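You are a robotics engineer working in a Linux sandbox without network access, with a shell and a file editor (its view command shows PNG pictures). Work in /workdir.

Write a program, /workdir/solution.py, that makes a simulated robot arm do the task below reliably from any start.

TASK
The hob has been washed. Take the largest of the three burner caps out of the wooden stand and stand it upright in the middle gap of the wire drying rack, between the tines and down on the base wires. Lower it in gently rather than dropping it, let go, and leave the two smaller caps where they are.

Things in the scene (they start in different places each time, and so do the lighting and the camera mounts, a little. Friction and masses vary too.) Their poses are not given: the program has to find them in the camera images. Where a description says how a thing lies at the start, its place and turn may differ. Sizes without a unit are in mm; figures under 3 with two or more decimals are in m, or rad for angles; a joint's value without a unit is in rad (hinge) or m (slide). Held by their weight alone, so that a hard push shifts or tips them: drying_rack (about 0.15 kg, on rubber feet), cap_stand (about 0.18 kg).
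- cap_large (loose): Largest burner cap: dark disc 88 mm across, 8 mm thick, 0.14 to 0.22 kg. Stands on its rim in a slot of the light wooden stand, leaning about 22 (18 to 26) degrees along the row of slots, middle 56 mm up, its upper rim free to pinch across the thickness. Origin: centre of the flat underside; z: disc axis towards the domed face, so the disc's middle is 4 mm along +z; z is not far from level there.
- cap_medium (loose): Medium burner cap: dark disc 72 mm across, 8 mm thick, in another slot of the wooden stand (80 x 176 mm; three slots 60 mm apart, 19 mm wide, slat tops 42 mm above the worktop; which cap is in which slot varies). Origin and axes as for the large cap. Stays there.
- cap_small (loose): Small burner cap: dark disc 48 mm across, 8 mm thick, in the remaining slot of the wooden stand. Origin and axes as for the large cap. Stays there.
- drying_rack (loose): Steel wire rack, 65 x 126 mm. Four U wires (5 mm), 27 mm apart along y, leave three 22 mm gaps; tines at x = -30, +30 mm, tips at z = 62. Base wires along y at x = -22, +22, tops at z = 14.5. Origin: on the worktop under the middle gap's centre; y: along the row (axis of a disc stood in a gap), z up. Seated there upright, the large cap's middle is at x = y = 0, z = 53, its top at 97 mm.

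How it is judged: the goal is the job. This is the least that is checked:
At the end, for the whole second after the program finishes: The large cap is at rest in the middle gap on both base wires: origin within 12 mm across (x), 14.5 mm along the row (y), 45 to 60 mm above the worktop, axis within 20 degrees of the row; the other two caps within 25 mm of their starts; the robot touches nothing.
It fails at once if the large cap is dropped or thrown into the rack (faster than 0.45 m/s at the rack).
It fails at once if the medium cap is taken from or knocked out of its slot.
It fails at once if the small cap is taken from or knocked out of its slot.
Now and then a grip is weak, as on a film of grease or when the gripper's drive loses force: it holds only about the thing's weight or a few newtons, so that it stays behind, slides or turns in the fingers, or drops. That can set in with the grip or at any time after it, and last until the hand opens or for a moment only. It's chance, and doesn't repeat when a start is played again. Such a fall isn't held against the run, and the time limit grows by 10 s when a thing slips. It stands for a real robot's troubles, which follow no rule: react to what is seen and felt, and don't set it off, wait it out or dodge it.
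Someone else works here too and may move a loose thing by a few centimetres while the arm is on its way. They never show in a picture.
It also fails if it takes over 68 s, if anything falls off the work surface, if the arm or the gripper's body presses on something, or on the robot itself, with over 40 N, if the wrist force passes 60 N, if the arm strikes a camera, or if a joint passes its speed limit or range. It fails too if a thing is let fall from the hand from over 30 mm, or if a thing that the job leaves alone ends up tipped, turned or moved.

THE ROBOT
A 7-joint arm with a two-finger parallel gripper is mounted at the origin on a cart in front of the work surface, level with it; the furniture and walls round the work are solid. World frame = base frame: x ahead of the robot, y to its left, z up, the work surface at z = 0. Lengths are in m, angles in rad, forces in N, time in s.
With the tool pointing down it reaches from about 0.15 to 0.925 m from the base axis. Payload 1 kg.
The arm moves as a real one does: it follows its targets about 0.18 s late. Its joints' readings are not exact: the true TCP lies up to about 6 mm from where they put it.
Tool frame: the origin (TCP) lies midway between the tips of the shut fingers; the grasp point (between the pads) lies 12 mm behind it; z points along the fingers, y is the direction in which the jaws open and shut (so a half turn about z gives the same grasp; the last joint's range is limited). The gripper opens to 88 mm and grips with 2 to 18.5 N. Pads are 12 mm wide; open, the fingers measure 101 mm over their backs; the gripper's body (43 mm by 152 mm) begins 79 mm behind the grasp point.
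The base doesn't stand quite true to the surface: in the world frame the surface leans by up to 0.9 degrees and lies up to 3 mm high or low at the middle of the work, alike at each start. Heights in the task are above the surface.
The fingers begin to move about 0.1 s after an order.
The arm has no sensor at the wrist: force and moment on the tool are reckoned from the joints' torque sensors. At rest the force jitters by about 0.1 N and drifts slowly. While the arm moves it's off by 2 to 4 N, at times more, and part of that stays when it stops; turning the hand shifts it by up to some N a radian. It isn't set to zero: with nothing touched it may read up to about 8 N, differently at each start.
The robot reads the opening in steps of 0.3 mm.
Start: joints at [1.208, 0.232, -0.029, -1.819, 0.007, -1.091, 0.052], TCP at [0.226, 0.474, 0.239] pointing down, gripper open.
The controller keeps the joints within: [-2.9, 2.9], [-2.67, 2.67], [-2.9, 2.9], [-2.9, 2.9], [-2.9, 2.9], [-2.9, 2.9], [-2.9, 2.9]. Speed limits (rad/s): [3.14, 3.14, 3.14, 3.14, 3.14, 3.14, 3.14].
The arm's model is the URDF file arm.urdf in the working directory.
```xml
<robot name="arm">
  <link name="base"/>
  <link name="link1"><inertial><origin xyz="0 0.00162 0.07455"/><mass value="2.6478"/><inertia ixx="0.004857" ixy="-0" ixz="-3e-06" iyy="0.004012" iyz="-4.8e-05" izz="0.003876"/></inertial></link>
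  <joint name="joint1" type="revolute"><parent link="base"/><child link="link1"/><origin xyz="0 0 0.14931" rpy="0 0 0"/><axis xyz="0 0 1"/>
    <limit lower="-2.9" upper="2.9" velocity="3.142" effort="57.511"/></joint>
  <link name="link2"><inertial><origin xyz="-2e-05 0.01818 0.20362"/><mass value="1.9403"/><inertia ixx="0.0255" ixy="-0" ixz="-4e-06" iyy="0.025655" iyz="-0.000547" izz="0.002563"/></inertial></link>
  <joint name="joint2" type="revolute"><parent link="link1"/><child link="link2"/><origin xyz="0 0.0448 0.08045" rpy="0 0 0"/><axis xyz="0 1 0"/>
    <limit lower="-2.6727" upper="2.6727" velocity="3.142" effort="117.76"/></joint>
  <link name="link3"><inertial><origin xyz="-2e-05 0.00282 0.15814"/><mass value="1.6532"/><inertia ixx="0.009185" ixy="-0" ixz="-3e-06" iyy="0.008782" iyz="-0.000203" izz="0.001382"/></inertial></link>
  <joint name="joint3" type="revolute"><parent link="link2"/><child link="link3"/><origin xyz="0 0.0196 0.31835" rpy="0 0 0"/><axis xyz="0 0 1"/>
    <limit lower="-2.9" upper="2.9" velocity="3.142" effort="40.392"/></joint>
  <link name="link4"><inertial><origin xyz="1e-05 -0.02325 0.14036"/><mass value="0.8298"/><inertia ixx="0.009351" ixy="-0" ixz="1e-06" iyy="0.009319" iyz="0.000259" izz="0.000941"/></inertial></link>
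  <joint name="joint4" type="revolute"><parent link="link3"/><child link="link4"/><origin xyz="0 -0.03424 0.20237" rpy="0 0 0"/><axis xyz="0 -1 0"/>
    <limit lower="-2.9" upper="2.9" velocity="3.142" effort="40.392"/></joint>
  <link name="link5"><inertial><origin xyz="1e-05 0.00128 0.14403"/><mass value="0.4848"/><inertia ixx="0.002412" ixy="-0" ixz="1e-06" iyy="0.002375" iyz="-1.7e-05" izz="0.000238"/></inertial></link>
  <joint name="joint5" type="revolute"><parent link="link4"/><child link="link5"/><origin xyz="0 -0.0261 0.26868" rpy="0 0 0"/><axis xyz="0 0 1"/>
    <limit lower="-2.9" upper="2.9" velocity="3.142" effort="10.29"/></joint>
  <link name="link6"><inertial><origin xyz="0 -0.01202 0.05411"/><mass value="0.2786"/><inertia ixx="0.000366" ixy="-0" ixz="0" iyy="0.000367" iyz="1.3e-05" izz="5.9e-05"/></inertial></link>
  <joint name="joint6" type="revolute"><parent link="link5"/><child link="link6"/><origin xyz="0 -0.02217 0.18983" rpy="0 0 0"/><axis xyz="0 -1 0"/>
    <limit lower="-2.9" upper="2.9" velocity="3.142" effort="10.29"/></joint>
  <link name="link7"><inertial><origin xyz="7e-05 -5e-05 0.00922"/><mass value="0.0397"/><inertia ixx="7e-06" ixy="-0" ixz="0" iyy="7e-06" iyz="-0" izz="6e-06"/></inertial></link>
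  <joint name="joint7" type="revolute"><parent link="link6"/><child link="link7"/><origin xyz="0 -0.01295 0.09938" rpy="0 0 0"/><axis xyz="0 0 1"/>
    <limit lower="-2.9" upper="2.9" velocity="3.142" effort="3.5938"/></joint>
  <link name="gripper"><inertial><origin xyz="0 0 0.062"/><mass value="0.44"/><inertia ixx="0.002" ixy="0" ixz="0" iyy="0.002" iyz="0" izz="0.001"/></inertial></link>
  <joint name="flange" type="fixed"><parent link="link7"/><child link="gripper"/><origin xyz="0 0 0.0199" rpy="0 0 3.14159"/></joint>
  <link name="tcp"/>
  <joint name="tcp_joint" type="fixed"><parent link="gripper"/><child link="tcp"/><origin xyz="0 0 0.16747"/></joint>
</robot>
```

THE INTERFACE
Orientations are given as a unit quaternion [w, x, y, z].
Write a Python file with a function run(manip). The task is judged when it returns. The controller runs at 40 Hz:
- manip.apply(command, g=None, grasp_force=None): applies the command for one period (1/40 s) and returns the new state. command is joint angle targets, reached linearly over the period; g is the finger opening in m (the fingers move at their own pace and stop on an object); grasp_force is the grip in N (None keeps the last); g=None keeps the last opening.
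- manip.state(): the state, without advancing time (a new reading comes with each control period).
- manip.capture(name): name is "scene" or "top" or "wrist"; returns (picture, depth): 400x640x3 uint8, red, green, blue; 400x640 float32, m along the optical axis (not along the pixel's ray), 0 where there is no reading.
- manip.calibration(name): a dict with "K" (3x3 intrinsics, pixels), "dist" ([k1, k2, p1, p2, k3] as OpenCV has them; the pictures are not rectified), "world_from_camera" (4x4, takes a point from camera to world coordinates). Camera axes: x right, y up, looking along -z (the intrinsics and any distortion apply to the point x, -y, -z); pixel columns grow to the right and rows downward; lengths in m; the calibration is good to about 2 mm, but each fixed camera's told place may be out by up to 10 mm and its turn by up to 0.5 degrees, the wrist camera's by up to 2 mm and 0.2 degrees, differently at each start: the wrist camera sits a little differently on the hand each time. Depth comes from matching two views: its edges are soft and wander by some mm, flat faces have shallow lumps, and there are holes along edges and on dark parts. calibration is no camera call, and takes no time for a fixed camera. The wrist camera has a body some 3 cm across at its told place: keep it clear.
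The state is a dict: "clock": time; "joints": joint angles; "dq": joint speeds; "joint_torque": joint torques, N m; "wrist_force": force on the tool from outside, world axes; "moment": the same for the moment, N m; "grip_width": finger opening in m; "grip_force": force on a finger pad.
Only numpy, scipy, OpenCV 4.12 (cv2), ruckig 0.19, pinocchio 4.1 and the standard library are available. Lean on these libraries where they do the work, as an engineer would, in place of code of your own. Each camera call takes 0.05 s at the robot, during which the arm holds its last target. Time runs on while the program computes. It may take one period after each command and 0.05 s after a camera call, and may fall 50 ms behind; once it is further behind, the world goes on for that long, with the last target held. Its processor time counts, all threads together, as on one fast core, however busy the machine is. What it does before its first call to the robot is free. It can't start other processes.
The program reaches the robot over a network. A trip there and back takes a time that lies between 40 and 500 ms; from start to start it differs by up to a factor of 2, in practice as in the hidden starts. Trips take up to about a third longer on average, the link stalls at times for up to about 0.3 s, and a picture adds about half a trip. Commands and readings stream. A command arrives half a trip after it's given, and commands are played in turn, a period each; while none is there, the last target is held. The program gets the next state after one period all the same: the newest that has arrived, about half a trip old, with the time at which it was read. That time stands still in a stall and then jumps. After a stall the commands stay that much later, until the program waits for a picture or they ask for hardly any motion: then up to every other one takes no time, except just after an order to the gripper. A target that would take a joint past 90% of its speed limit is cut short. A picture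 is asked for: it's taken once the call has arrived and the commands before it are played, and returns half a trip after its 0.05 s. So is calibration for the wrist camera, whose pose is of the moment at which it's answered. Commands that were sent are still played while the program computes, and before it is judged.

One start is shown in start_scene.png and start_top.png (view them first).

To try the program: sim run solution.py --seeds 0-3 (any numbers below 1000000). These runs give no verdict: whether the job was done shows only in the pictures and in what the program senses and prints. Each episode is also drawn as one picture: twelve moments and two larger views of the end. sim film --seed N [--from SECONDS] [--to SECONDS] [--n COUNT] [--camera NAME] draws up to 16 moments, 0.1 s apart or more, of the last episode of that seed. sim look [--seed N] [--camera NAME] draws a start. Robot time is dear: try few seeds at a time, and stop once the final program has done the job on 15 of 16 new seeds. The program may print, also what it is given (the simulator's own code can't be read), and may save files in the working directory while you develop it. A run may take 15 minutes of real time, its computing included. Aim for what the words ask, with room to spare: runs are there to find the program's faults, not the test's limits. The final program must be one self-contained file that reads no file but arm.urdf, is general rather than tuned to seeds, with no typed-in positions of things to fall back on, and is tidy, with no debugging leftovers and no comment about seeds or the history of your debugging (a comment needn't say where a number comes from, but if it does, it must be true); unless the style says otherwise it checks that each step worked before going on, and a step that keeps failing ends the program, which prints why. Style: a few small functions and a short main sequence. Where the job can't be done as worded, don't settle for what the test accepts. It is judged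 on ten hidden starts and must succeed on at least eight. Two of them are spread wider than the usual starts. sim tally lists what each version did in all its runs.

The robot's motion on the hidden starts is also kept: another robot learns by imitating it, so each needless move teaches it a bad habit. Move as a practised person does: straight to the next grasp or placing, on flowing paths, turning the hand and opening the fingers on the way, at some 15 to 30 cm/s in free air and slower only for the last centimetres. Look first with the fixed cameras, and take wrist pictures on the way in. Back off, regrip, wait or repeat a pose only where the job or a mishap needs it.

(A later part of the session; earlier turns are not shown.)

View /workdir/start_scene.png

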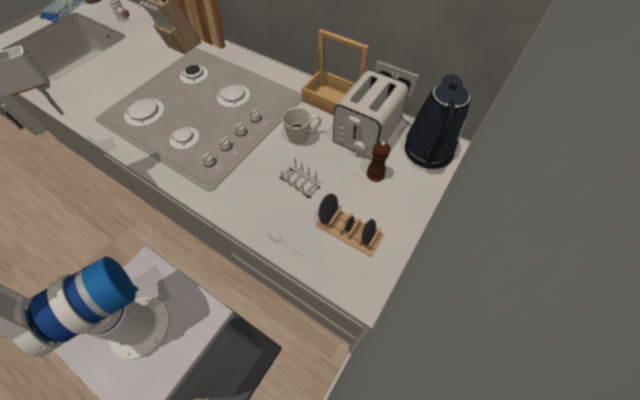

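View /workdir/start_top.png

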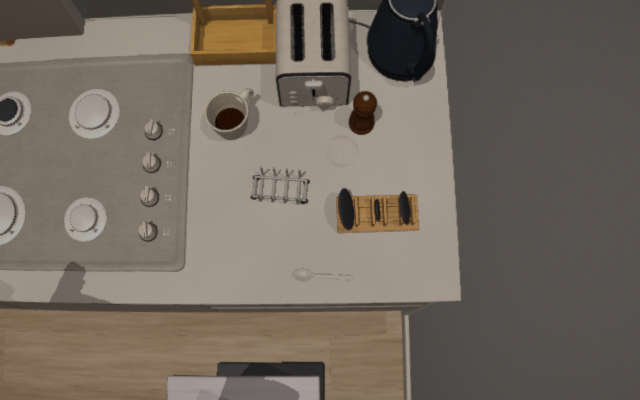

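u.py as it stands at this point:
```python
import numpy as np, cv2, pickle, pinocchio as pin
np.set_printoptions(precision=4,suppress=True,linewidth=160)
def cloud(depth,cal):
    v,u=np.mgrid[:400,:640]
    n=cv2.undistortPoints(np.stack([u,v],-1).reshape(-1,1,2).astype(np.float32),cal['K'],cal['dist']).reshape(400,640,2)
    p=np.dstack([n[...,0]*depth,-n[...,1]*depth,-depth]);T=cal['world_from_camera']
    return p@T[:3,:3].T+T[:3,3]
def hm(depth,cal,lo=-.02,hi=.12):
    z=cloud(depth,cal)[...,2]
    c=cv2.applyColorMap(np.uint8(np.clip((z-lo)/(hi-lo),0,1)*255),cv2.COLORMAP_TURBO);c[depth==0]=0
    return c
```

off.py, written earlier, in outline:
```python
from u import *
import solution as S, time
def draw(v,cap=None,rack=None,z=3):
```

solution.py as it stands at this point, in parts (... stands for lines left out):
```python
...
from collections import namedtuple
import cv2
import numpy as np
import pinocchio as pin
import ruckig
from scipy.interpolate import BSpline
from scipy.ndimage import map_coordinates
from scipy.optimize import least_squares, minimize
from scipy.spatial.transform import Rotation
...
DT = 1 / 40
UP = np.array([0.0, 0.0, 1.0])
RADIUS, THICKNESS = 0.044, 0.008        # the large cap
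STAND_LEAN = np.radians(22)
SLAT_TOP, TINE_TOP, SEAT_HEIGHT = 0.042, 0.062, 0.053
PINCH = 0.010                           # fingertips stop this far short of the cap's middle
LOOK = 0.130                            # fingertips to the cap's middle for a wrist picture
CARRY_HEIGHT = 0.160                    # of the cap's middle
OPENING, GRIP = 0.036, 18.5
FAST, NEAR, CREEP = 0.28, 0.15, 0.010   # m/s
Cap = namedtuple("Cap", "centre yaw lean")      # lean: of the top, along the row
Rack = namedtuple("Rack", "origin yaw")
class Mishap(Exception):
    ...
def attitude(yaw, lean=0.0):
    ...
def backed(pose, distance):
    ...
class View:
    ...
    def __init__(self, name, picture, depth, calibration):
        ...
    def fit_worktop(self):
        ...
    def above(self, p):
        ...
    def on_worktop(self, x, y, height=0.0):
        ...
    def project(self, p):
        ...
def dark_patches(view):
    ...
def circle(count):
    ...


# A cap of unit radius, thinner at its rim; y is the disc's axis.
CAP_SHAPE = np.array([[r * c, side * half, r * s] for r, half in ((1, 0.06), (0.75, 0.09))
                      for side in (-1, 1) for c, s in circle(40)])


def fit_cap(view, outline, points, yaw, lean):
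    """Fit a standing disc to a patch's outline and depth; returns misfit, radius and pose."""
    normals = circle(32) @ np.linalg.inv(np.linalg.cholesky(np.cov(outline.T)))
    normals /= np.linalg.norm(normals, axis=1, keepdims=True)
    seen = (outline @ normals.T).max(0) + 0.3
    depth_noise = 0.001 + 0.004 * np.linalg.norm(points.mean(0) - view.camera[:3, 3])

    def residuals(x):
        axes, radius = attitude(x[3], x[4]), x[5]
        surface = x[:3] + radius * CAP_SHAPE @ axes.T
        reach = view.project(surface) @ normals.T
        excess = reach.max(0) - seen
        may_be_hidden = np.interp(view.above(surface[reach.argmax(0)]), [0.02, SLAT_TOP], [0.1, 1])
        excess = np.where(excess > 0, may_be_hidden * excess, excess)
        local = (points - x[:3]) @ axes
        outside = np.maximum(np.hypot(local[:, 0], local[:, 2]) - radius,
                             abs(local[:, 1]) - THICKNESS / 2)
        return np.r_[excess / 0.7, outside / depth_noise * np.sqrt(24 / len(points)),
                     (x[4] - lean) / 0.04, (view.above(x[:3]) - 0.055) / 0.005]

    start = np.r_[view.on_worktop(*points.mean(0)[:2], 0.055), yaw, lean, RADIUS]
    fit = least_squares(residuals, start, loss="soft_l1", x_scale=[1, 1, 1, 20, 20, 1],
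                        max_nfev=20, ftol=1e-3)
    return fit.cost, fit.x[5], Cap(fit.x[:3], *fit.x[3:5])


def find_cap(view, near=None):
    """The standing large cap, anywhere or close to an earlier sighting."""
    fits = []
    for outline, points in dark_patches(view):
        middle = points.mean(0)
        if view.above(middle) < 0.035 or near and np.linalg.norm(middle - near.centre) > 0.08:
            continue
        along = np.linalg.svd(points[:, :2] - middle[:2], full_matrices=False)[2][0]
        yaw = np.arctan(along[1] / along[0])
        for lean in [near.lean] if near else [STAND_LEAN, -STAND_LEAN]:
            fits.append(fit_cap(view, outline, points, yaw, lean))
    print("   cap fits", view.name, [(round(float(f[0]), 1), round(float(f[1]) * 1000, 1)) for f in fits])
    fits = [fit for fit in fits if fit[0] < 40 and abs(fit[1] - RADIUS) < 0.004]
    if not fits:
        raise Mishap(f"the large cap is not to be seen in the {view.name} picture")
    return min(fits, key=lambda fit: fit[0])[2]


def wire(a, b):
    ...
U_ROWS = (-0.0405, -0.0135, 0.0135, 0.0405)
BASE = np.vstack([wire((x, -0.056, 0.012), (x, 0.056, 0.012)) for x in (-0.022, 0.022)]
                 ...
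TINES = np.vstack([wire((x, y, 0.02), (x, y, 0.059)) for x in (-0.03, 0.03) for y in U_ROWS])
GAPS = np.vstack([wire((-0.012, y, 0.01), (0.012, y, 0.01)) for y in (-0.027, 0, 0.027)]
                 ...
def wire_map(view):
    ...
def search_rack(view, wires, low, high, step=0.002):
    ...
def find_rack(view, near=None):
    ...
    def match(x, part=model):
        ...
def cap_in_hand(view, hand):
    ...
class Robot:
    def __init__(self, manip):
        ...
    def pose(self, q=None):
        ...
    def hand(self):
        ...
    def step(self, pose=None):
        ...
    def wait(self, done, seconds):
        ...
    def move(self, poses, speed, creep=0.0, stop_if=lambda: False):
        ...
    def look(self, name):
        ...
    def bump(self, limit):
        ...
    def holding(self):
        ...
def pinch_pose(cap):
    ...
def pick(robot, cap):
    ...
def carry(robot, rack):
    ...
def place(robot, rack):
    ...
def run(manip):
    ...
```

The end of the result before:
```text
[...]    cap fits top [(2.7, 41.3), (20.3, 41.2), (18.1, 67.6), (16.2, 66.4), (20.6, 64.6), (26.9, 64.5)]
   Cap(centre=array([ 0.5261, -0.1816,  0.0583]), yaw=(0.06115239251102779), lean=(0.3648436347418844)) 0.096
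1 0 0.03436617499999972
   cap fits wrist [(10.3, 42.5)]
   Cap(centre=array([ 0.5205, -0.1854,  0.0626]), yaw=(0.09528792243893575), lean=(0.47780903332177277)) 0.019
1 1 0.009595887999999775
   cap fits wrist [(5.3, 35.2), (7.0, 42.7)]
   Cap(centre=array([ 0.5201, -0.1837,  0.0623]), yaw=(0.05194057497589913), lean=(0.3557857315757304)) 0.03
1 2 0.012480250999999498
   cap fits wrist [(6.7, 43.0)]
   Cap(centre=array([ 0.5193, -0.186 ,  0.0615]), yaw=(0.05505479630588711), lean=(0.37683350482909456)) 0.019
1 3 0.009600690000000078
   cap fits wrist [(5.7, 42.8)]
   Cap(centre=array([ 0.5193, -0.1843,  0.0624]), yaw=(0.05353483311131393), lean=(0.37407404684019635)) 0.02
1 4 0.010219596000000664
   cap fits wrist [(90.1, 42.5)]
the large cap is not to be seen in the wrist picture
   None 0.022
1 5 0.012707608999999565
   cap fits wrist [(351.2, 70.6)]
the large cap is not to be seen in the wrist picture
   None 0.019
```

```bash
cd /workdir; python3 - <<'E'
s=open('solution.py').read()
s=s.replace("(x[4] - lean) / 0.04,","(x[4] - lean) / lean_doubt,").replace("points, yaw, lean):","points, yaw, lean, lean_doubt):")
s=s.replace("fit_cap(view, outline, points, yaw, lean))","fit_cap(view, outline, points, yaw, lean, 0.01 if near else 0.04))")
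s=s.replace("abs(fit[1] - RADIUS) < 0.004","0.038 < fit[1] < 0.047")
open('solution.py','w').write(s)
E
cat > wrap.txt <<'E'

_run = run
def run(manip):
    import pickle, os, hashlib
    np.set_printoptions(precision=4, suppress=True, linewidth=200, legacy='1.25')
    log, pics = [], []
    class W:
        def apply(s, q, g=None, grasp_force=None):
            st = manip.apply(q, g, grasp_force); log.append((np.array(q), g, st)); return st
        def __getattr__(s, n): return getattr(manip, n)
    init = View.__init__
    def rec(self, name, p, d, c):
        pics.append((name, p, d, c, manip.state())); print('  t=%.2f' % manip.state()['clock'], name); init(self, name, p, d, c)
    View.__init__ = rec
    try: _run(W())
    finally:
        k = hashlib.md5(np.array(manip.calibration('top')['world_from_camera']).tobytes()).hexdigest()[:4]
        print('log', k)
        pickle.dump((pics, log), open(f'data/r_{k}.pkl', 'wb'))
E
cat > dev.sh <<'E'
cat solution.py wrap.txt > dev.py; sim run dev.py --seeds $1
E
sh dev.sh 0-3
```

```text
seed 0: ran (13.32 s, 0.41 s of it while the program computed)
  peaks (forces smoothed over 0.04 s; joint_speed as a share of its limit): {'wrist_N': 7.12, 'joint_speed': 0.24}
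  printed:
      t=0.43 top
       cap fits top [(2.5, 33.4), (9.4, 33.3), (2.9, 41.5), (14.3, 41.4), (16.6, 56.5), (18.3, 58.6), (18.3, 65.1), (14.4, 64.3)]
       rack fit top [0.72 0.83 0.02]
    Cap(centre=array([ 0.578 , -0.2328,  0.051 ]), yaw=0.3238312072003446, lean=0.36921718222650673) Rack(origin=array([ 0.5652, -0.0103,  0.0029]), yaw=-0.3423442858775216)
      t=4.30 wrist
       cap fits wrist [(5.3, 42.0)]
    cap Cap(centre=array([ 0.5768, -0.2316,  0.0644]), yaw=0.3269560365612194, lean=0.3616200179902874)
      t=8.12 wrist
       in hand [-0.0033  0.0124] 287 0.0006454233109367851 0.0011655677826486188
       rack fit wrist [0.81 0.87 0.01]
    rack Rack(origin=array([ 0.5673, -0.0085,  0.0088]), yaw=-0.32994281998142116) [-0.0033  0.0006  0.0124]
      t=11.89 wrist
       rack fit wrist [0.86 1.   0.01]
       cap fits wrist [(8.7, 42.5)]
    Rack(origin=array([ 0.5667, -0.0093,  0.0104]), yaw=-0.3258233585183111) Cap(centre=array([ 0.5668, -0.0087,  0.0628]), yaw=-0.3364545871125262, lean=-0.0163560467240901)
    log 5917
seed 1: ran (12.89 s, 0.38 s of it while the program computed)
  peaks (forces smoothed over 0.04 s; joint_speed as a share of its limit): {'wrist_N': 6.63, 'joint_speed': 0.35}
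  printed:
      t=0.49 top
       cap fits top [(3.2, 33.4), (21.9, 34.1), (3.5, 41.9), (25.6, 41.9), (20.3, 59.0), (16.9, 56.5), (18.6, 57.7), (18.8, 56.6)]
       rack fit top [0.83 0.86 0.03]
    Cap(centre=array([ 0.4631, -0.0418,  0.0504]), yaw=0.31917177572825906, lean=0.363201858649851) Rack(origin=array([ 0.5881, -0.2371, -0.0025]), yaw=0.3006790376190547)
      t=3.66 wrist
       cap fits wrist [(8.5, 41.8)]
    cap Cap(centre=array([ 0.4738, -0.0509,  0.0641]), yaw=0.3135319443931632, lean=0.3712336233483346)
      t=7.63 wrist
       in hand [-0.0021  0.0122] 268 -0.000857668826950402 0.0010059682140476957
       rack fit wrist [0.84 0.87 0.03]
    rack Rack(origin=array([ 0.6046, -0.2529,  0.0077]), yaw=0.3151146355471409) [-0.0021 -0.0009  0.0122]
      t=11.45 wrist
       rack fit wrist [0.84 1.   0.1 ]
       cap fits wrist [(6.8, 41.5)]
    Rack(origin=array([ 0.603 , -0.2526,  0.0089]), yaw=0.30739066824015304) Cap(centre=array([ 0.6036, -0.2549,  0.0637]), yaw=0.31926878723018887, lean=-0.01724817183082593)
    log 95f3
seed 2: ran (13.05 s, 0.42 s of it while the program computed)
  peaks (forces smoothed over 0.04 s; joint_speed as a share of its limit): {'wrist_N': 9.31, 'joint_speed': 0.3}; upsets: ['drying_rack was moved 19 mm at 4.8 s']
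  printed:
      t=0.46 top
       cap fits top [(2.7, 41.3), (22.5, 41.4), (15.2, 57.4), (18.2, 58.3), (16.9, 71.4), (14.0, 66.1)]
       rack fit top [0.69 0.84 0.03]
    Cap(centre=array([ 0.5259, -0.1815,  0.059 ]), yaw=0.06285213656940151, lean=0.36568011690867985) Rack(origin=array([ 0.5712, -0.0082,  0.013 ]), yaw=-0.28857903502134064)
      t=4.11 wrist
       cap fits wrist [(20.2, 42.4)]
    cap Cap(centre=array([ 0.5217, -0.1852,  0.0625]), yaw=0.08456000496334691, lean=0.4650065129787558)
      t=7.80 wrist
       in hand [-0.0028  0.011 ] 292 0.0002629466345431577 0.0012066644861655693
       rack fit wrist [0.85 0.87 0.  ]
    rack Rack(origin=array([ 0.5893, -0.0174,  0.0072]), yaw=-0.2875465322905322) [-0.0028  0.0003  0.011 ]
      t=11.62 wrist
       rack fit wrist [0.83 1.   0.  ]
       cap fits wrist [(6.3, 42.3)]
    Rack(origin=array([ 0.588 , -0.0183,  0.0086]), yaw=-0.2869724968141504) Cap(centre=array([ 0.5881, -0.0184,  0.0616]), yaw=-0.28605567210540767, lean=-0.012431526235318707)
    log d10d
seed 3: ran (13.37 s, 0.55 s of it while the program computed)
  peaks (forces smoothed over 0.04 s; joint_speed as a share of its limit): {'wrist_N': 10.32, 'joint_speed': 0.45}; upsets: ['drying_rack was moved 25 mm at 3.7 s']
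  printed:
      t=0.39 top
       cap fits top [(2.5, 41.8), (33.9, 42.5), (3.9, 34.0), (24.9, 34.4), (16.4, 59.6), (16.9, 59.0), (20.3, 61.3), (15.9, 61.2)]
       rack fit top [0.72 0.88 0.03]
    Cap(centre=array([ 0.5602, -0.1479,  0.0595]), yaw=-0.4349247448526443, lean=0.3768090399279906) Rack(origin=array([ 0.5597, -0.2904,  0.0081]), yaw=0.05422124952214265)
      t=4.27 wrist
       cap fits wrist [(8.4, 41.7)]
    cap Cap(centre=array([ 0.5668, -0.1397,  0.0645]), yaw=-0.45503154903127474, lean=0.3666023593773231)
      t=8.08 wrist
       in hand [-0.0024  0.0125] 280 0.0003317724066025947 0.001073000843790757
       rack fit wrist [0.83 0.87 0.03]
    rack Rack(origin=array([ 0.5558, -0.2659,  0.0064]), yaw=0.057774614695303816) [-0.0024  0.0003  0.0125]
      t=11.94 wrist
       rack fit wrist [0.85 0.99 0.11]
       cap fits wrist [(62.8, 41.8)]
    stopped: the large cap is not to be seen in the wrist picture
    log ccd6
seed 0 drawn, picture: /workdir/pics/film_12_0.png
seed 1 drawn, picture: /workdir/pics/film_12_1.png
seed 2 drawn, picture: /workdir/pics/film_12_2.png
seed 3 drawn, picture: /workdir/pics/film_12_3.png
4 run
```

View /workdir/pics/film_12_3.png

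```bash
cd /workdir; cat > tl.py <<'E'
from u import *
import sys
M=pin.buildModelFromUrdf('arm.urdf');D=M.createData();F=M.getFrameId('tcp')
def fk(q):
    pin.framesForwardKinematics(M,D,np.array(q));return D.oMf[F].translation.copy()*1000
pics,log=pickle.load(open(f'data/r_{sys.argv[1]}.pkl','rb'));a,b,n=map(float,sys.argv[2:5])
np.set_printoptions(precision=1)
for q,g,s in [l for l in log if a<l[2]['clock']<b][::int(n)]:
    print('%.2f'%s['clock'],fk(q),fk(s['joints']),s['wrist_force'],'g %.3f w %.4f f %.1f'%(g,s['grip_width'],s['grip_force']))
E
python3 tl.py ccd6 4.2 11.5 3; python3 -c "
from off import *
o=[]
for k in ('ccd6','d10d'):
  pics,log=pickle.load(open(f'data/r_{k}.pkl','rb'))
  o.append(np.vstack([np.hstack([p[1][50:350,170:490,::-1],hm(p[2],p[3],0,.2)[50:350,170:490]]) for p in pics[1:]]))
cv2.imwrite('m.png',cv2.resize(np.hstack(o),None,fx=1.5,fy=1.5))"
```

View /workdir/m.png

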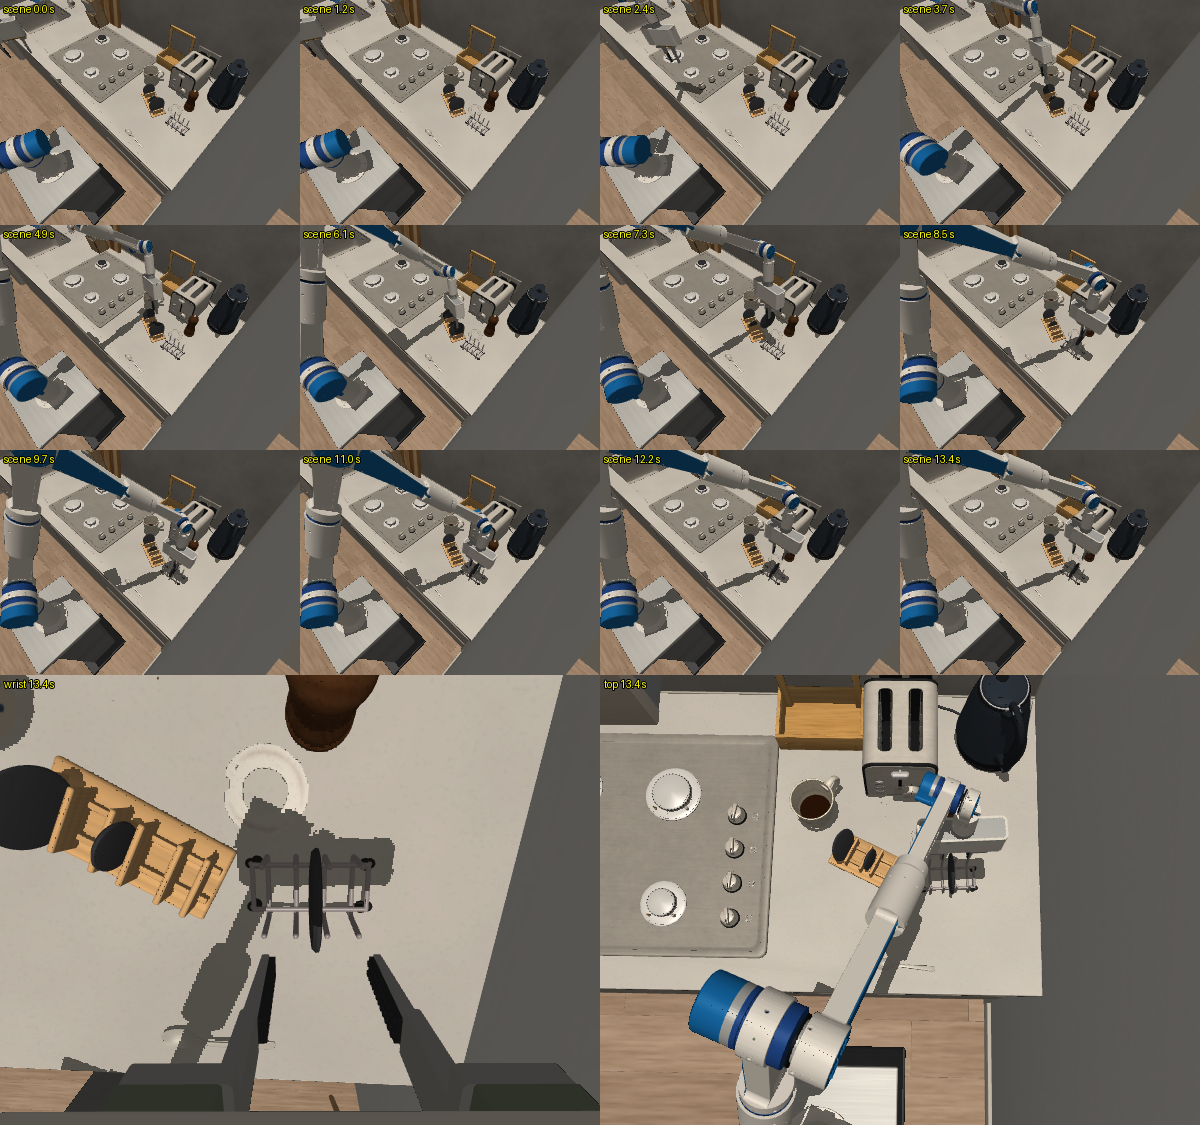

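```text
4.36 [ 580.4 -104.5  180.4] [ 580.2 -103.9  180.9] [ 0.2 -0.8  1.5] g 0.036 w 0.0360 f 0.0
4.44 [ 580.4 -104.7  179.6] [ 580.4 -104.   180.7] [-0.  -0.7  1.6] g 0.036 w 0.0360 f 0.0
4.52 [ 580.5 -105.3  176. ] [ 580.4 -104.1  180.6] [-0.2 -0.8  1.8] g 0.036 w 0.0360 f 0.0
4.57 [ 580.5 -106.8  168.8] [ 580.4 -104.2  180.5] [-0.2 -0.8  1.7] g 0.036 w 0.0360 f 0.0
4.67 [ 580.4 -109.   158.7] [ 580.8 -104.4  179.9] [-0.3 -0.4  1.7] g 0.036 w 0.0360 f 0.0
4.74 [ 580.  -111.6  147.9] [ 581.8 -104.9  178.1] [-0.4 -0.2  1.9] g 0.036 w 0.0360 f 0.0
4.82 [ 579.  -114.7  137.1] [ 582.2 -106.   173.1] [-0.3  0.7  2.7] g 0.036 w 0.0360 f 0.0
4.89 [ 577.3 -118.3  126.6] [ 581.5 -107.7  165.7] [-0.4  0.3  2.3] g 0.036 w 0.0360 f 0.0
4.96 [ 575.5 -121.9  116.1] [ 581.  -109.3  158.2] [-0.1 -0.9  0.8] g 0.036 w 0.0360 f 0.0
5.03 [ 573.7 -125.5  105.6] [ 580.3 -111.6  148.6] [ 1.1 -1.3  0. ] g 0.036 w 0.0360 f 0.0
5.11 [ 572.  -129.2   95.1] [ 579.1 -114.6  138.4] [ 2.3 -1.7  1.2] g 0.036 w 0.0360 f 0.0
5.19 [ 570.3 -132.5   85.4] [ 577.3 -118.4  126.9] [ 2.  -0.4  0.1] g 0.036 w 0.0360 f 0.0
5.26 [ 569.1 -135.    78.3] [ 575.8 -121.6  117.6] [ 1.6 -0.2 -0.4] g 0.036 w 0.0360 f 0.0
5.33 [ 568.5 -136.2   74.7] [ 574.3 -124.7  108.4] [ 1.8 -0.9  0.8] g 0.036 w 0.0360 f 0.0
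5.42 [ 568.4 -136.5   73.9] [ 572.1 -129.    96. ] [ 1.9 -1.9  0.4] g 0.036 w 0.0360 f 0.0
5.49 [ 568.4 -136.5   73.9] [ 570.4 -132.    87.1] [ 2.4 -2.1  0.6] g 0.036 w 0.0360 f 0.0
5.56 [ 568.4 -136.5   73.9] [ 569.2 -134.1   81.1] [ 2.7 -1.3  0.6] g 0.036 w 0.0360 f 0.0
5.63 [ 568.4 -136.5   73.9] [ 568.6 -135.4   77.2] [ 2.9 -1.6  0.1] g 0.000 w 0.0360 f 0.0
5.72 [ 568.4 -136.5   73.9] [ 568.5 -136.1   75.3] [ 3.3 -1.2  0.7] g 0.000 w 0.0360 f 0.0
5.78 [ 568.4 -136.5   73.9] [ 568.6 -136.3   74.8] [ 3.4 -1.4  1. ] g 0.000 w 0.0360 f 0.0
5.87 [ 568.4 -136.5   73.9] [ 568.7 -136.3   74.5] [ 3.5 -1.5  1. ] g 0.000 w 0.0273 f 0.0
5.94 [ 568.4 -136.5   73.9] [ 568.7 -136.3   74.3] [ 3.4 -1.4  0.8] g 0.000 w 0.0143 f 0.0
6.02 [ 568.4 -136.5   73.9] [ 568.7 -136.2   74.2] [ 3.4 -1.1  0.9] g 0.000 w 0.0081 f 18.5
6.08 [ 568.5 -136.2   74.7] [ 568.7 -136.2   74.2] [ 3.5 -1.1  1.1] g 0.000 w 0.0081 f 18.5
6.16 [ 569.1 -135.    78. ] [ 568.8 -136.2   74.1] [ 3.5 -1.   1.3] g 0.000 w 0.0081 f 18.5
6.24 [ 570.3 -132.6   85. ] [ 568.8 -136.2   74.1] [ 3.5 -1.   1.4] g 0.000 w 0.0081 f 18.5
6.32 [ 572.1 -129.    95.7] [ 568.7 -136.2   74.2] [ 3.9 -0.9  1. ] g 0.000 w 0.0081 f 18.5
6.38 [ 574.5 -124.   110. ] [ 567.7 -135.7   74.5] [ 3.9 -0.8 -1.3] g 0.000 w 0.0081 f 18.5
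6.47 [ 577.5 -117.9  127.7] [ 566.7 -134.4   78.4] [ 2.9 -1.1 -1.9] g 0.000 w 0.0081 f 18.5
6.54 [ 580.7 -111.2  147.1] [ 568.3 -132.4   86.7] [ 1.7 -1.1 -1.1] g 0.000 w 0.0081 f 18.5
6.61 [ 583.7 -107.6  167.2] [ 571.  -129.3   96.8] [ 2.4 -0.3 -0.5] g 0.000 w 0.0081 f 18.5
6.67 [ 584.2 -117.2  183.7] [ 573.3 -125.3  108.4] [ 1.3 -1.3 -0.2] g 0.000 w 0.0081 f 18.5
6.76 [ 582.6 -134.   191.7] [ 576.4 -119.4  125.7] [ 1.6 -1.8 -1.2] g 0.000 w 0.0081 f 18.5
6.84 [ 580.4 -152.3  195.3] [ 580.4 -113.2  145.4] [-0.8 -1.1 -2.6] g 0.000 w 0.0081 f 18.5
6.92 [ 577.8 -170.9  196.6] [ 583.7 -111.9  163. ] [ 0.5  0.  -2. ] g 0.000 w 0.0081 f 18.5
6.99 [ 575.  -189.7  196.6] [ 584.8 -119.2  177.2] [ 1.6 -1.3 -1.2] g 0.000 w 0.0081 f 18.5
7.07 [ 572.1 -208.4  195.7] [ 583.6 -133.1  186.9] [ 1.4 -1.9 -0.4] g 0.000 w 0.0081 f 18.5
7.14 [ 569.3 -227.2  194.3] [ 582.1 -150.1  192.8] [ 1.5 -1.5 -1.9] g 0.000 w 0.0081 f 18.5
7.22 [ 566.5 -245.7  192. ] [ 579.4 -168.3  195.5] [ 3.2 -0.2 -1.8] g 0.000 w 0.0081 f 18.5
7.29 [ 563.9 -262.5  188.6] [ 576.4 -186.8  196.1] [ 1.  -1.7 -1.5] g 0.000 w 0.0081 f 18.5
7.32 [ 561.9 -275.9  184.1] [ 575.2 -193.   195.9] [ 0.6 -0.8 -2.1] g 0.000 w 0.0081 f 18.5
7.44 [ 560.5 -285.   178.5] [ 569.1 -223.8  193.9] [-0.5 -1.  -2.6] g 0.000 w 0.0081 f 18.5
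7.52 [ 559.8 -289.5  172.7] [ 566.4 -241.8  192.8] [ 1.5 -1.7 -2.8] g 0.000 w 0.0081 f 18.5
7.59 [ 559.7 -290.3  169. ] [ 564.2 -255.5  190.8] [ 2.6 -1.9 -0.8] g 0.000 w 0.0081 f 18.5
7.67 [ 559.7 -290.4  168.1] [ 562.6 -267.2  187.5] [ 2.8 -0.2  0.2] g 0.000 w 0.0081 f 18.5
7.74 [ 559.7 -290.4  168.1] [ 561.1 -277.3  183. ] [ 1.8 -1.2 -1.1] g 0.000 w 0.0081 f 18.5
7.82 [ 559.7 -290.4  168.1] [ 559.8 -284.3  177.8] [ 1.9 -0.8 -1.4] g 0.000 w 0.0081 f 18.5
8.17 [ 559.7 -290.4  168.1] [ 559.8 -289.4  168.9] [ 1.7 -1.1 -1. ] g 0.000 w 0.0081 f 18.5
8.25 [ 559.6 -289.7  167.6] [ 559.8 -289.5  168.5] [ 1.8 -1.1 -1.1] g 0.000 w 0.0081 f 18.5
8.32 [ 559.4 -286.7  165.6] [ 559.8 -289.7  168.3] [ 1.7 -1.2 -1.1] g 0.000 w 0.0081 f 18.5
8.39 [ 559.1 -280.8  161.1] [ 559.8 -289.8  168.2] [ 1.8 -1.3 -1.1] g 0.000 w 0.0081 f 18.5
8.47 [ 558.6 -273.3  154. ] [ 560.2 -289.9  168.2] [ 1.4 -1.2 -1.2] g 0.000 w 0.0081 f 18.5
8.55 [ 558.2 -267.2  144.7] [ 560.6 -289.1  167.3] [ 1.4 -1.7 -1.5] g 0.000 w 0.0081 f 18.5
8.62 [ 558.1 -265.5  133.7] [ 560.4 -285.1  164.2] [ 1.9 -1.4 -1.7] g 0.000 w 0.0081 f 18.5
8.70 [ 558.1 -265.5  122.4] [ 560.1 -278.6  158.8] [ 1.8 -1.  -0.9] g 0.000 w 0.0081 f 18.5
8.78 [ 558.1 -265.5  111.2] [ 559.7 -272.1  151.3] [ 1.5  0.  -1.3] g 0.000 w 0.0081 f 18.5
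8.85 [ 558.1 -265.5  100. ] [ 559.2 -267.9  141.9] [ 1.6  0.  -1.4] g 0.000 w 0.0081 f 18.5
8.92 [ 558.1 -265.5   89.4] [ 558.9 -266.2  132.5] [ 0.7 -0.  -0.9] g 0.000 w 0.0081 f 18.5
8.99 [ 558.1 -265.5   81.5] [ 558.6 -265.6  121.5] [ 2.3 -0.6 -1. ] g 0.000 w 0.0081 f 18.5
9.07 [ 558.1 -265.5   77.5] [ 558.4 -265.5  109. ] [ 1.5  0.2 -1.1] g 0.000 w 0.0081 f 18.5
9.14 [ 558.1 -265.5   76. ] [ 558.3 -265.5   99.4] [ 1.4 -1.  -0.4] g 0.000 w 0.0081 f 18.5
9.22 [ 558.1 -265.5   75.3] [ 558.  -265.4   89.9] [ 0.3 -1.2 -0.6] g 0.000 w 0.0081 f 18.5
9.29 [ 558.1 -265.5   74.5] [ 557.8 -265.4   83.1] [ 0.2 -1.  -0.8] g 0.000 w 0.0081 f 18.5
9.38 [ 558.1 -265.5   73.8] [ 557.9 -265.4   78.8] [-0.1 -0.9 -1.4] g 0.000 w 0.0081 f 18.5
9.44 [ 558.1 -265.5   73. ] [ 558.1 -265.5   77.1] [ 0.1 -0.9 -1.2] g 0.000 w 0.0081 f 18.5
9.53 [ 558.1 -265.5   72.3] [ 558.3 -265.6   75.9] [ 0.2 -0.9 -0.7] g 0.000 w 0.0081 f 18.5
9.57 [ 558.1 -265.5   71.5] [ 558.4 -265.6   75.3] [ 0.4 -1.  -0.8] g 0.000 w 0.0081 f 18.5
9.68 [ 558.1 -265.5   70.8] [ 558.4 -265.6   74.2] [ 0.5 -0.8 -0.7] g 0.000 w 0.0081 f 18.5
9.75 [ 558.1 -265.5   70. ] [ 558.3 -265.5   73.3] [ 0.6 -1.1  0.5] g 0.000 w 0.0081 f 18.5
9.82 [ 558.1 -265.5   69.8] [ 558.  -265.8   73. ] [-0.8 -0.5  3.5] g 0.000 w 0.0081 f 18.5
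9.90 [ 558.1 -265.5   69.8] [ 558.  -266.2   72.8] [-2.  -0.1  6.4] g 0.000 w 0.0081 f 18.5
9.97 [ 558.1 -265.5   69.8] [ 557.9 -266.5   72.6] [-2.9  0.3  8.9] g 0.000 w 0.0081 f 18.5
10.05 [ 558.1 -265.5   69.8] [ 557.9 -266.7   72.5] [-3.2  0.6  9.8] g 0.000 w 0.0081 f 18.5
10.11 [ 558.1 -265.5   69.8] [ 557.9 -266.8   72.5] [-3.3  0.8 10. ] g 0.000 w 0.0081 f 18.5
10.18 [ 558.1 -265.5   69.8] [ 557.9 -266.9   72.5] [-3.4  0.8 10.4] g 0.000 w 0.0081 f 18.5
10.26 [ 558.1 -265.5   69.8] [ 557.9 -266.9   72.5] [-3.4  0.7 10.5] g 0.045 w 0.0081 f 18.5
10.34 [ 558.1 -265.5   69.8] [ 557.9 -266.9   72.5] [-3.5  0.7 10.5] g 0.045 w 0.0081 f 18.5
10.43 [ 558.1 -265.5   69.8] [ 557.9 -266.9   72.5] [-3.5  0.7 10.5] g 0.045 w 0.0081 f 18.5
10.48 [ 558.1 -265.5   69.8] [ 559.  -267.    71.8] [ 0.9 -0.9  1. ] g 0.045 w 0.0112 f 0.0
10.57 [ 558.1 -265.5   69.8] [ 558.3 -266.6   70.4] [ 0.6 -0.7  1. ] g 0.045 w 0.0242 f 0.0
10.64 [ 558.1 -265.5   69.9] [ 558.  -266.5   69.8] [ 0.8 -0.7  1. ] g 0.045 w 0.0377 f 0.0
10.72 [ 558.1 -265.5   71.4] [ 558.  -266.4   69.6] [ 1.  -0.9  0.9] g 0.045 w 0.0436 f 0.0
10.79 [ 558.1 -265.5   76.3] [ 557.9 -266.3   69.6] [ 1.  -0.8  1. ] g 0.045 w 0.0447 f 0.0
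10.88 [ 558.1 -265.5   85.1] [ 557.8 -266.2   69.6] [ 1.1 -1.   1. ] g 0.045 w 0.0450 f 0.0
10.95 [ 558.1 -265.5   97.8] [ 557.4 -265.8   69.6] [ 1.  -0.7  0.6] g 0.045 w 0.0450 f 0.0
11.03 [ 558.1 -265.5  113.8] [ 556.4 -265.    71.1] [ 1.6 -1.2 -0.3] g 0.045 w 0.0450 f 0.0
11.08 [ 558.1 -265.5  131.2] [ 555.9 -264.7   75. ] [ 1.6 -0.8 -1. ] g 0.045 w 0.0450 f 0.0
11.17 [ 558.1 -265.5  147.8] [ 556.6 -264.7   85.3] [ 1.1 -1.1 -1.1] g 0.045 w 0.0450 f 0.0
11.24 [ 558.1 -265.5  161.5] [ 557.7 -264.7   98.2] [ 0.5 -1.4 -1. ] g 0.045 w 0.0450 f 0.0
11.32 [ 558.1 -265.5  171.3] [ 558.8 -264.7  110.6] [ 1.1 -1.8 -2.5] g 0.045 w 0.0450 f 0.0
11.40 [ 558.1 -265.5  177.3] [ 558.7 -264.1  124.1] [ 0.7 -1.4 -1.9] g 0.045 w 0.0450 f 0.0
11.47 [ 558.1 -265.5  179.5] [ 558.9 -263.9  138.1] [ 0.3 -0.9 -2.9] g 0.045 w 0.0450 f 0.0
```

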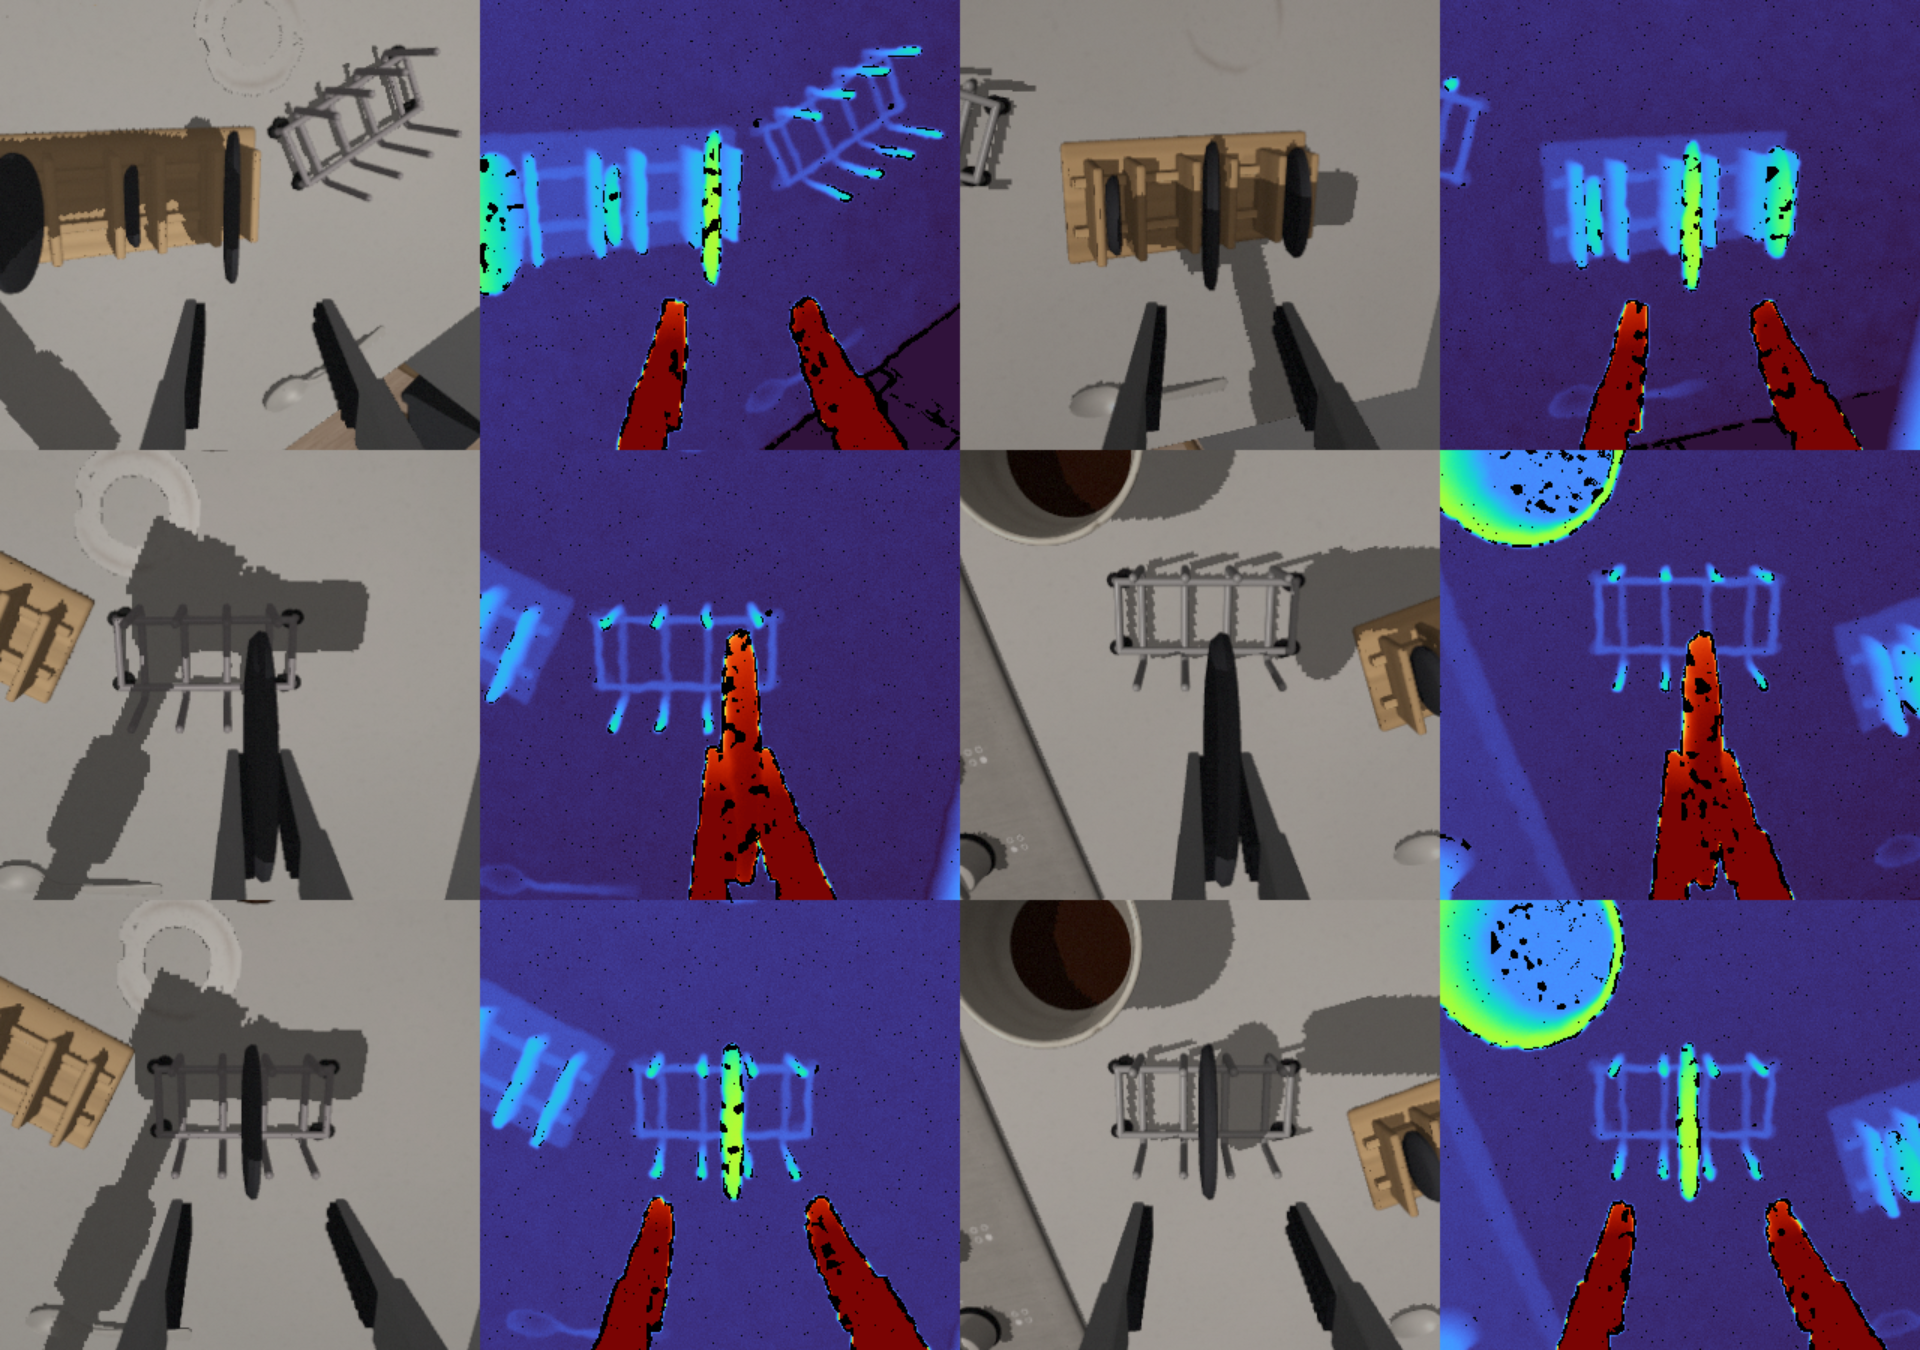

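```bash
cd /workdir; python3 -c "
from off import *
from scipy.optimize import least_squares
M=pin.buildModelFromUrdf('arm.urdf');D=M.createData();F=M.getFrameId('tcp')
for k in ('5917','95f3','d10d','ccd6'):
  S.View.rays.clear()
  pics,log=pickle.load(open(f'data/r_{k}.pkl','rb'));p=pics[2];v=S.View(*p[:4])
  pin.framesForwardKinematics(M,D,p[4]['joints']);h=D.oMf[F]
  l=(v.points[v.valid&(v.depth<.26)]-h.translation)@h.rotation;x,y,z=l.T
  print(np.linalg.norm(pin.computeFrameJacobian(M,D,p[4]['joints'],F)[:3]@p[4]['dq']))
  for yy in (.005,.0015):
    r=l[(abs(y)<yy)&(abs(x)>.012)&(abs(x)<.07)&(abs(z)<.06)]
    f=least_squares(lambda c:np.linalg.norm(r[:,::2]-c[:2],axis=1)-c[2],[0,.02,.044],loss='cauchy',f_scale=.001);print(k,f.x,len(r))
  im=np.zeros((600,600,3),'u1')
  for a,b in l[(abs(y)<.005)][:,::2]: cv2.circle(im,(int(300+a*5000),int(300+b*5000)),0,(255,255,255))
  cv2.circle(im,(300,355),220,(0,0,255))
  cv2.imwrite('m.png',im)
  L=[l for l in log if l[2]['clock']>9 and l[1]==0];f0=L[0][2]['wrist_force']
  for q,g,s in L[-22::3]:
    pin.framesForwardKinematics(M,D,q);a=D.oMf[F].translation[2];pin.framesForwardKinematics(M,D,s['joints']);print('   ',round(a,4),round(D.oMf[F].translation[2],4),(s['wrist_force']-f0).round(1))
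"
```

View /workdir/m.png

```text
0.008767239125743152
5917 [-0.003   0.0117  0.0434] 1722
5917 [-0.0032  0.0121  0.0432] 663
    0.0728 0.0765 [1.3 0.5 0.4]
    0.0723 0.0758 [ 1.4 -0.1  0.4]
    0.0722 0.0748 [ 1.3 -0.2  0.4]
    0.0722 0.0741 [ 1.5 -0.1  0.8]
    0.0722 0.0737 [0.1 0.2 5.3]
    0.0722 0.0737 [-1.1  0.1  7. ]
    0.0722 0.0736 [-1.6  0.5  8.8]
    0.0722 0.0736 [-1.6  0.5  9.1]
0.006768325770959281
95f3 [-0.0014  0.0107  0.0426] 1876
95f3 [-0.0011  0.0108  0.043 ] 800
    0.0717 0.0755 [ 0.3 -0.3  0.8]
    0.071 0.0746 [0.2 0.3 0.4]
    0.071 0.0738 [0.2 0.5 0.7]
    0.071 0.0734 [0.1 0.3 0.4]
    0.071 0.0727 [-0.7  0.3  4. ]
    0.071 0.0726 [-1.5  0.8  5.4]
    0.071 0.0726 [-1.8  0.9  6.7]
    0.071 0.0725 [-2.2  1.   8. ]
0.010337842180548291
d10d [-0.0021  0.0097  0.0427] 1749
d10d [-0.0023  0.0103  0.0426] 765
    0.0698 0.0732 [-0.8 -0.5  0.3]
    0.0692 0.0721 [-1.2 -0.9  0.3]
    0.0692 0.0716 [-2.1 -0.3  3.3]
    0.0692 0.0716 [-2.3 -0.2  4.4]
    0.0692 0.0714 [-4.4  0.3  9.5]
    0.0692 0.0713 [-4.8  0.4 10.1]
    0.0692 0.0713 [-4.9  0.4 10.1]
    0.0692 0.0713 [-4.9  0.3 10.3]
0.008928931740289707
ccd6 [-0.0017  0.0107  0.0423] 1675
ccd6 [-0.0017  0.0112  0.0425] 742
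    0.0705 0.0739 [-1.8 -0.6  0.6]
    0.0699 0.0732 [-2.  -0.7  2.5]
    0.0698 0.0729 [-3.4  0.   5.3]
    0.0698 0.0727 [-4.4  0.3  8.6]
    0.0698 0.0726 [-5.   0.6 10.4]
    0.0698 0.0725 [-5.4  1.  10.9]
    0.0698 0.0725 [-5.5  1.  11.3]
    0.0698 0.0725 [-5.5  1.  11.5]
```

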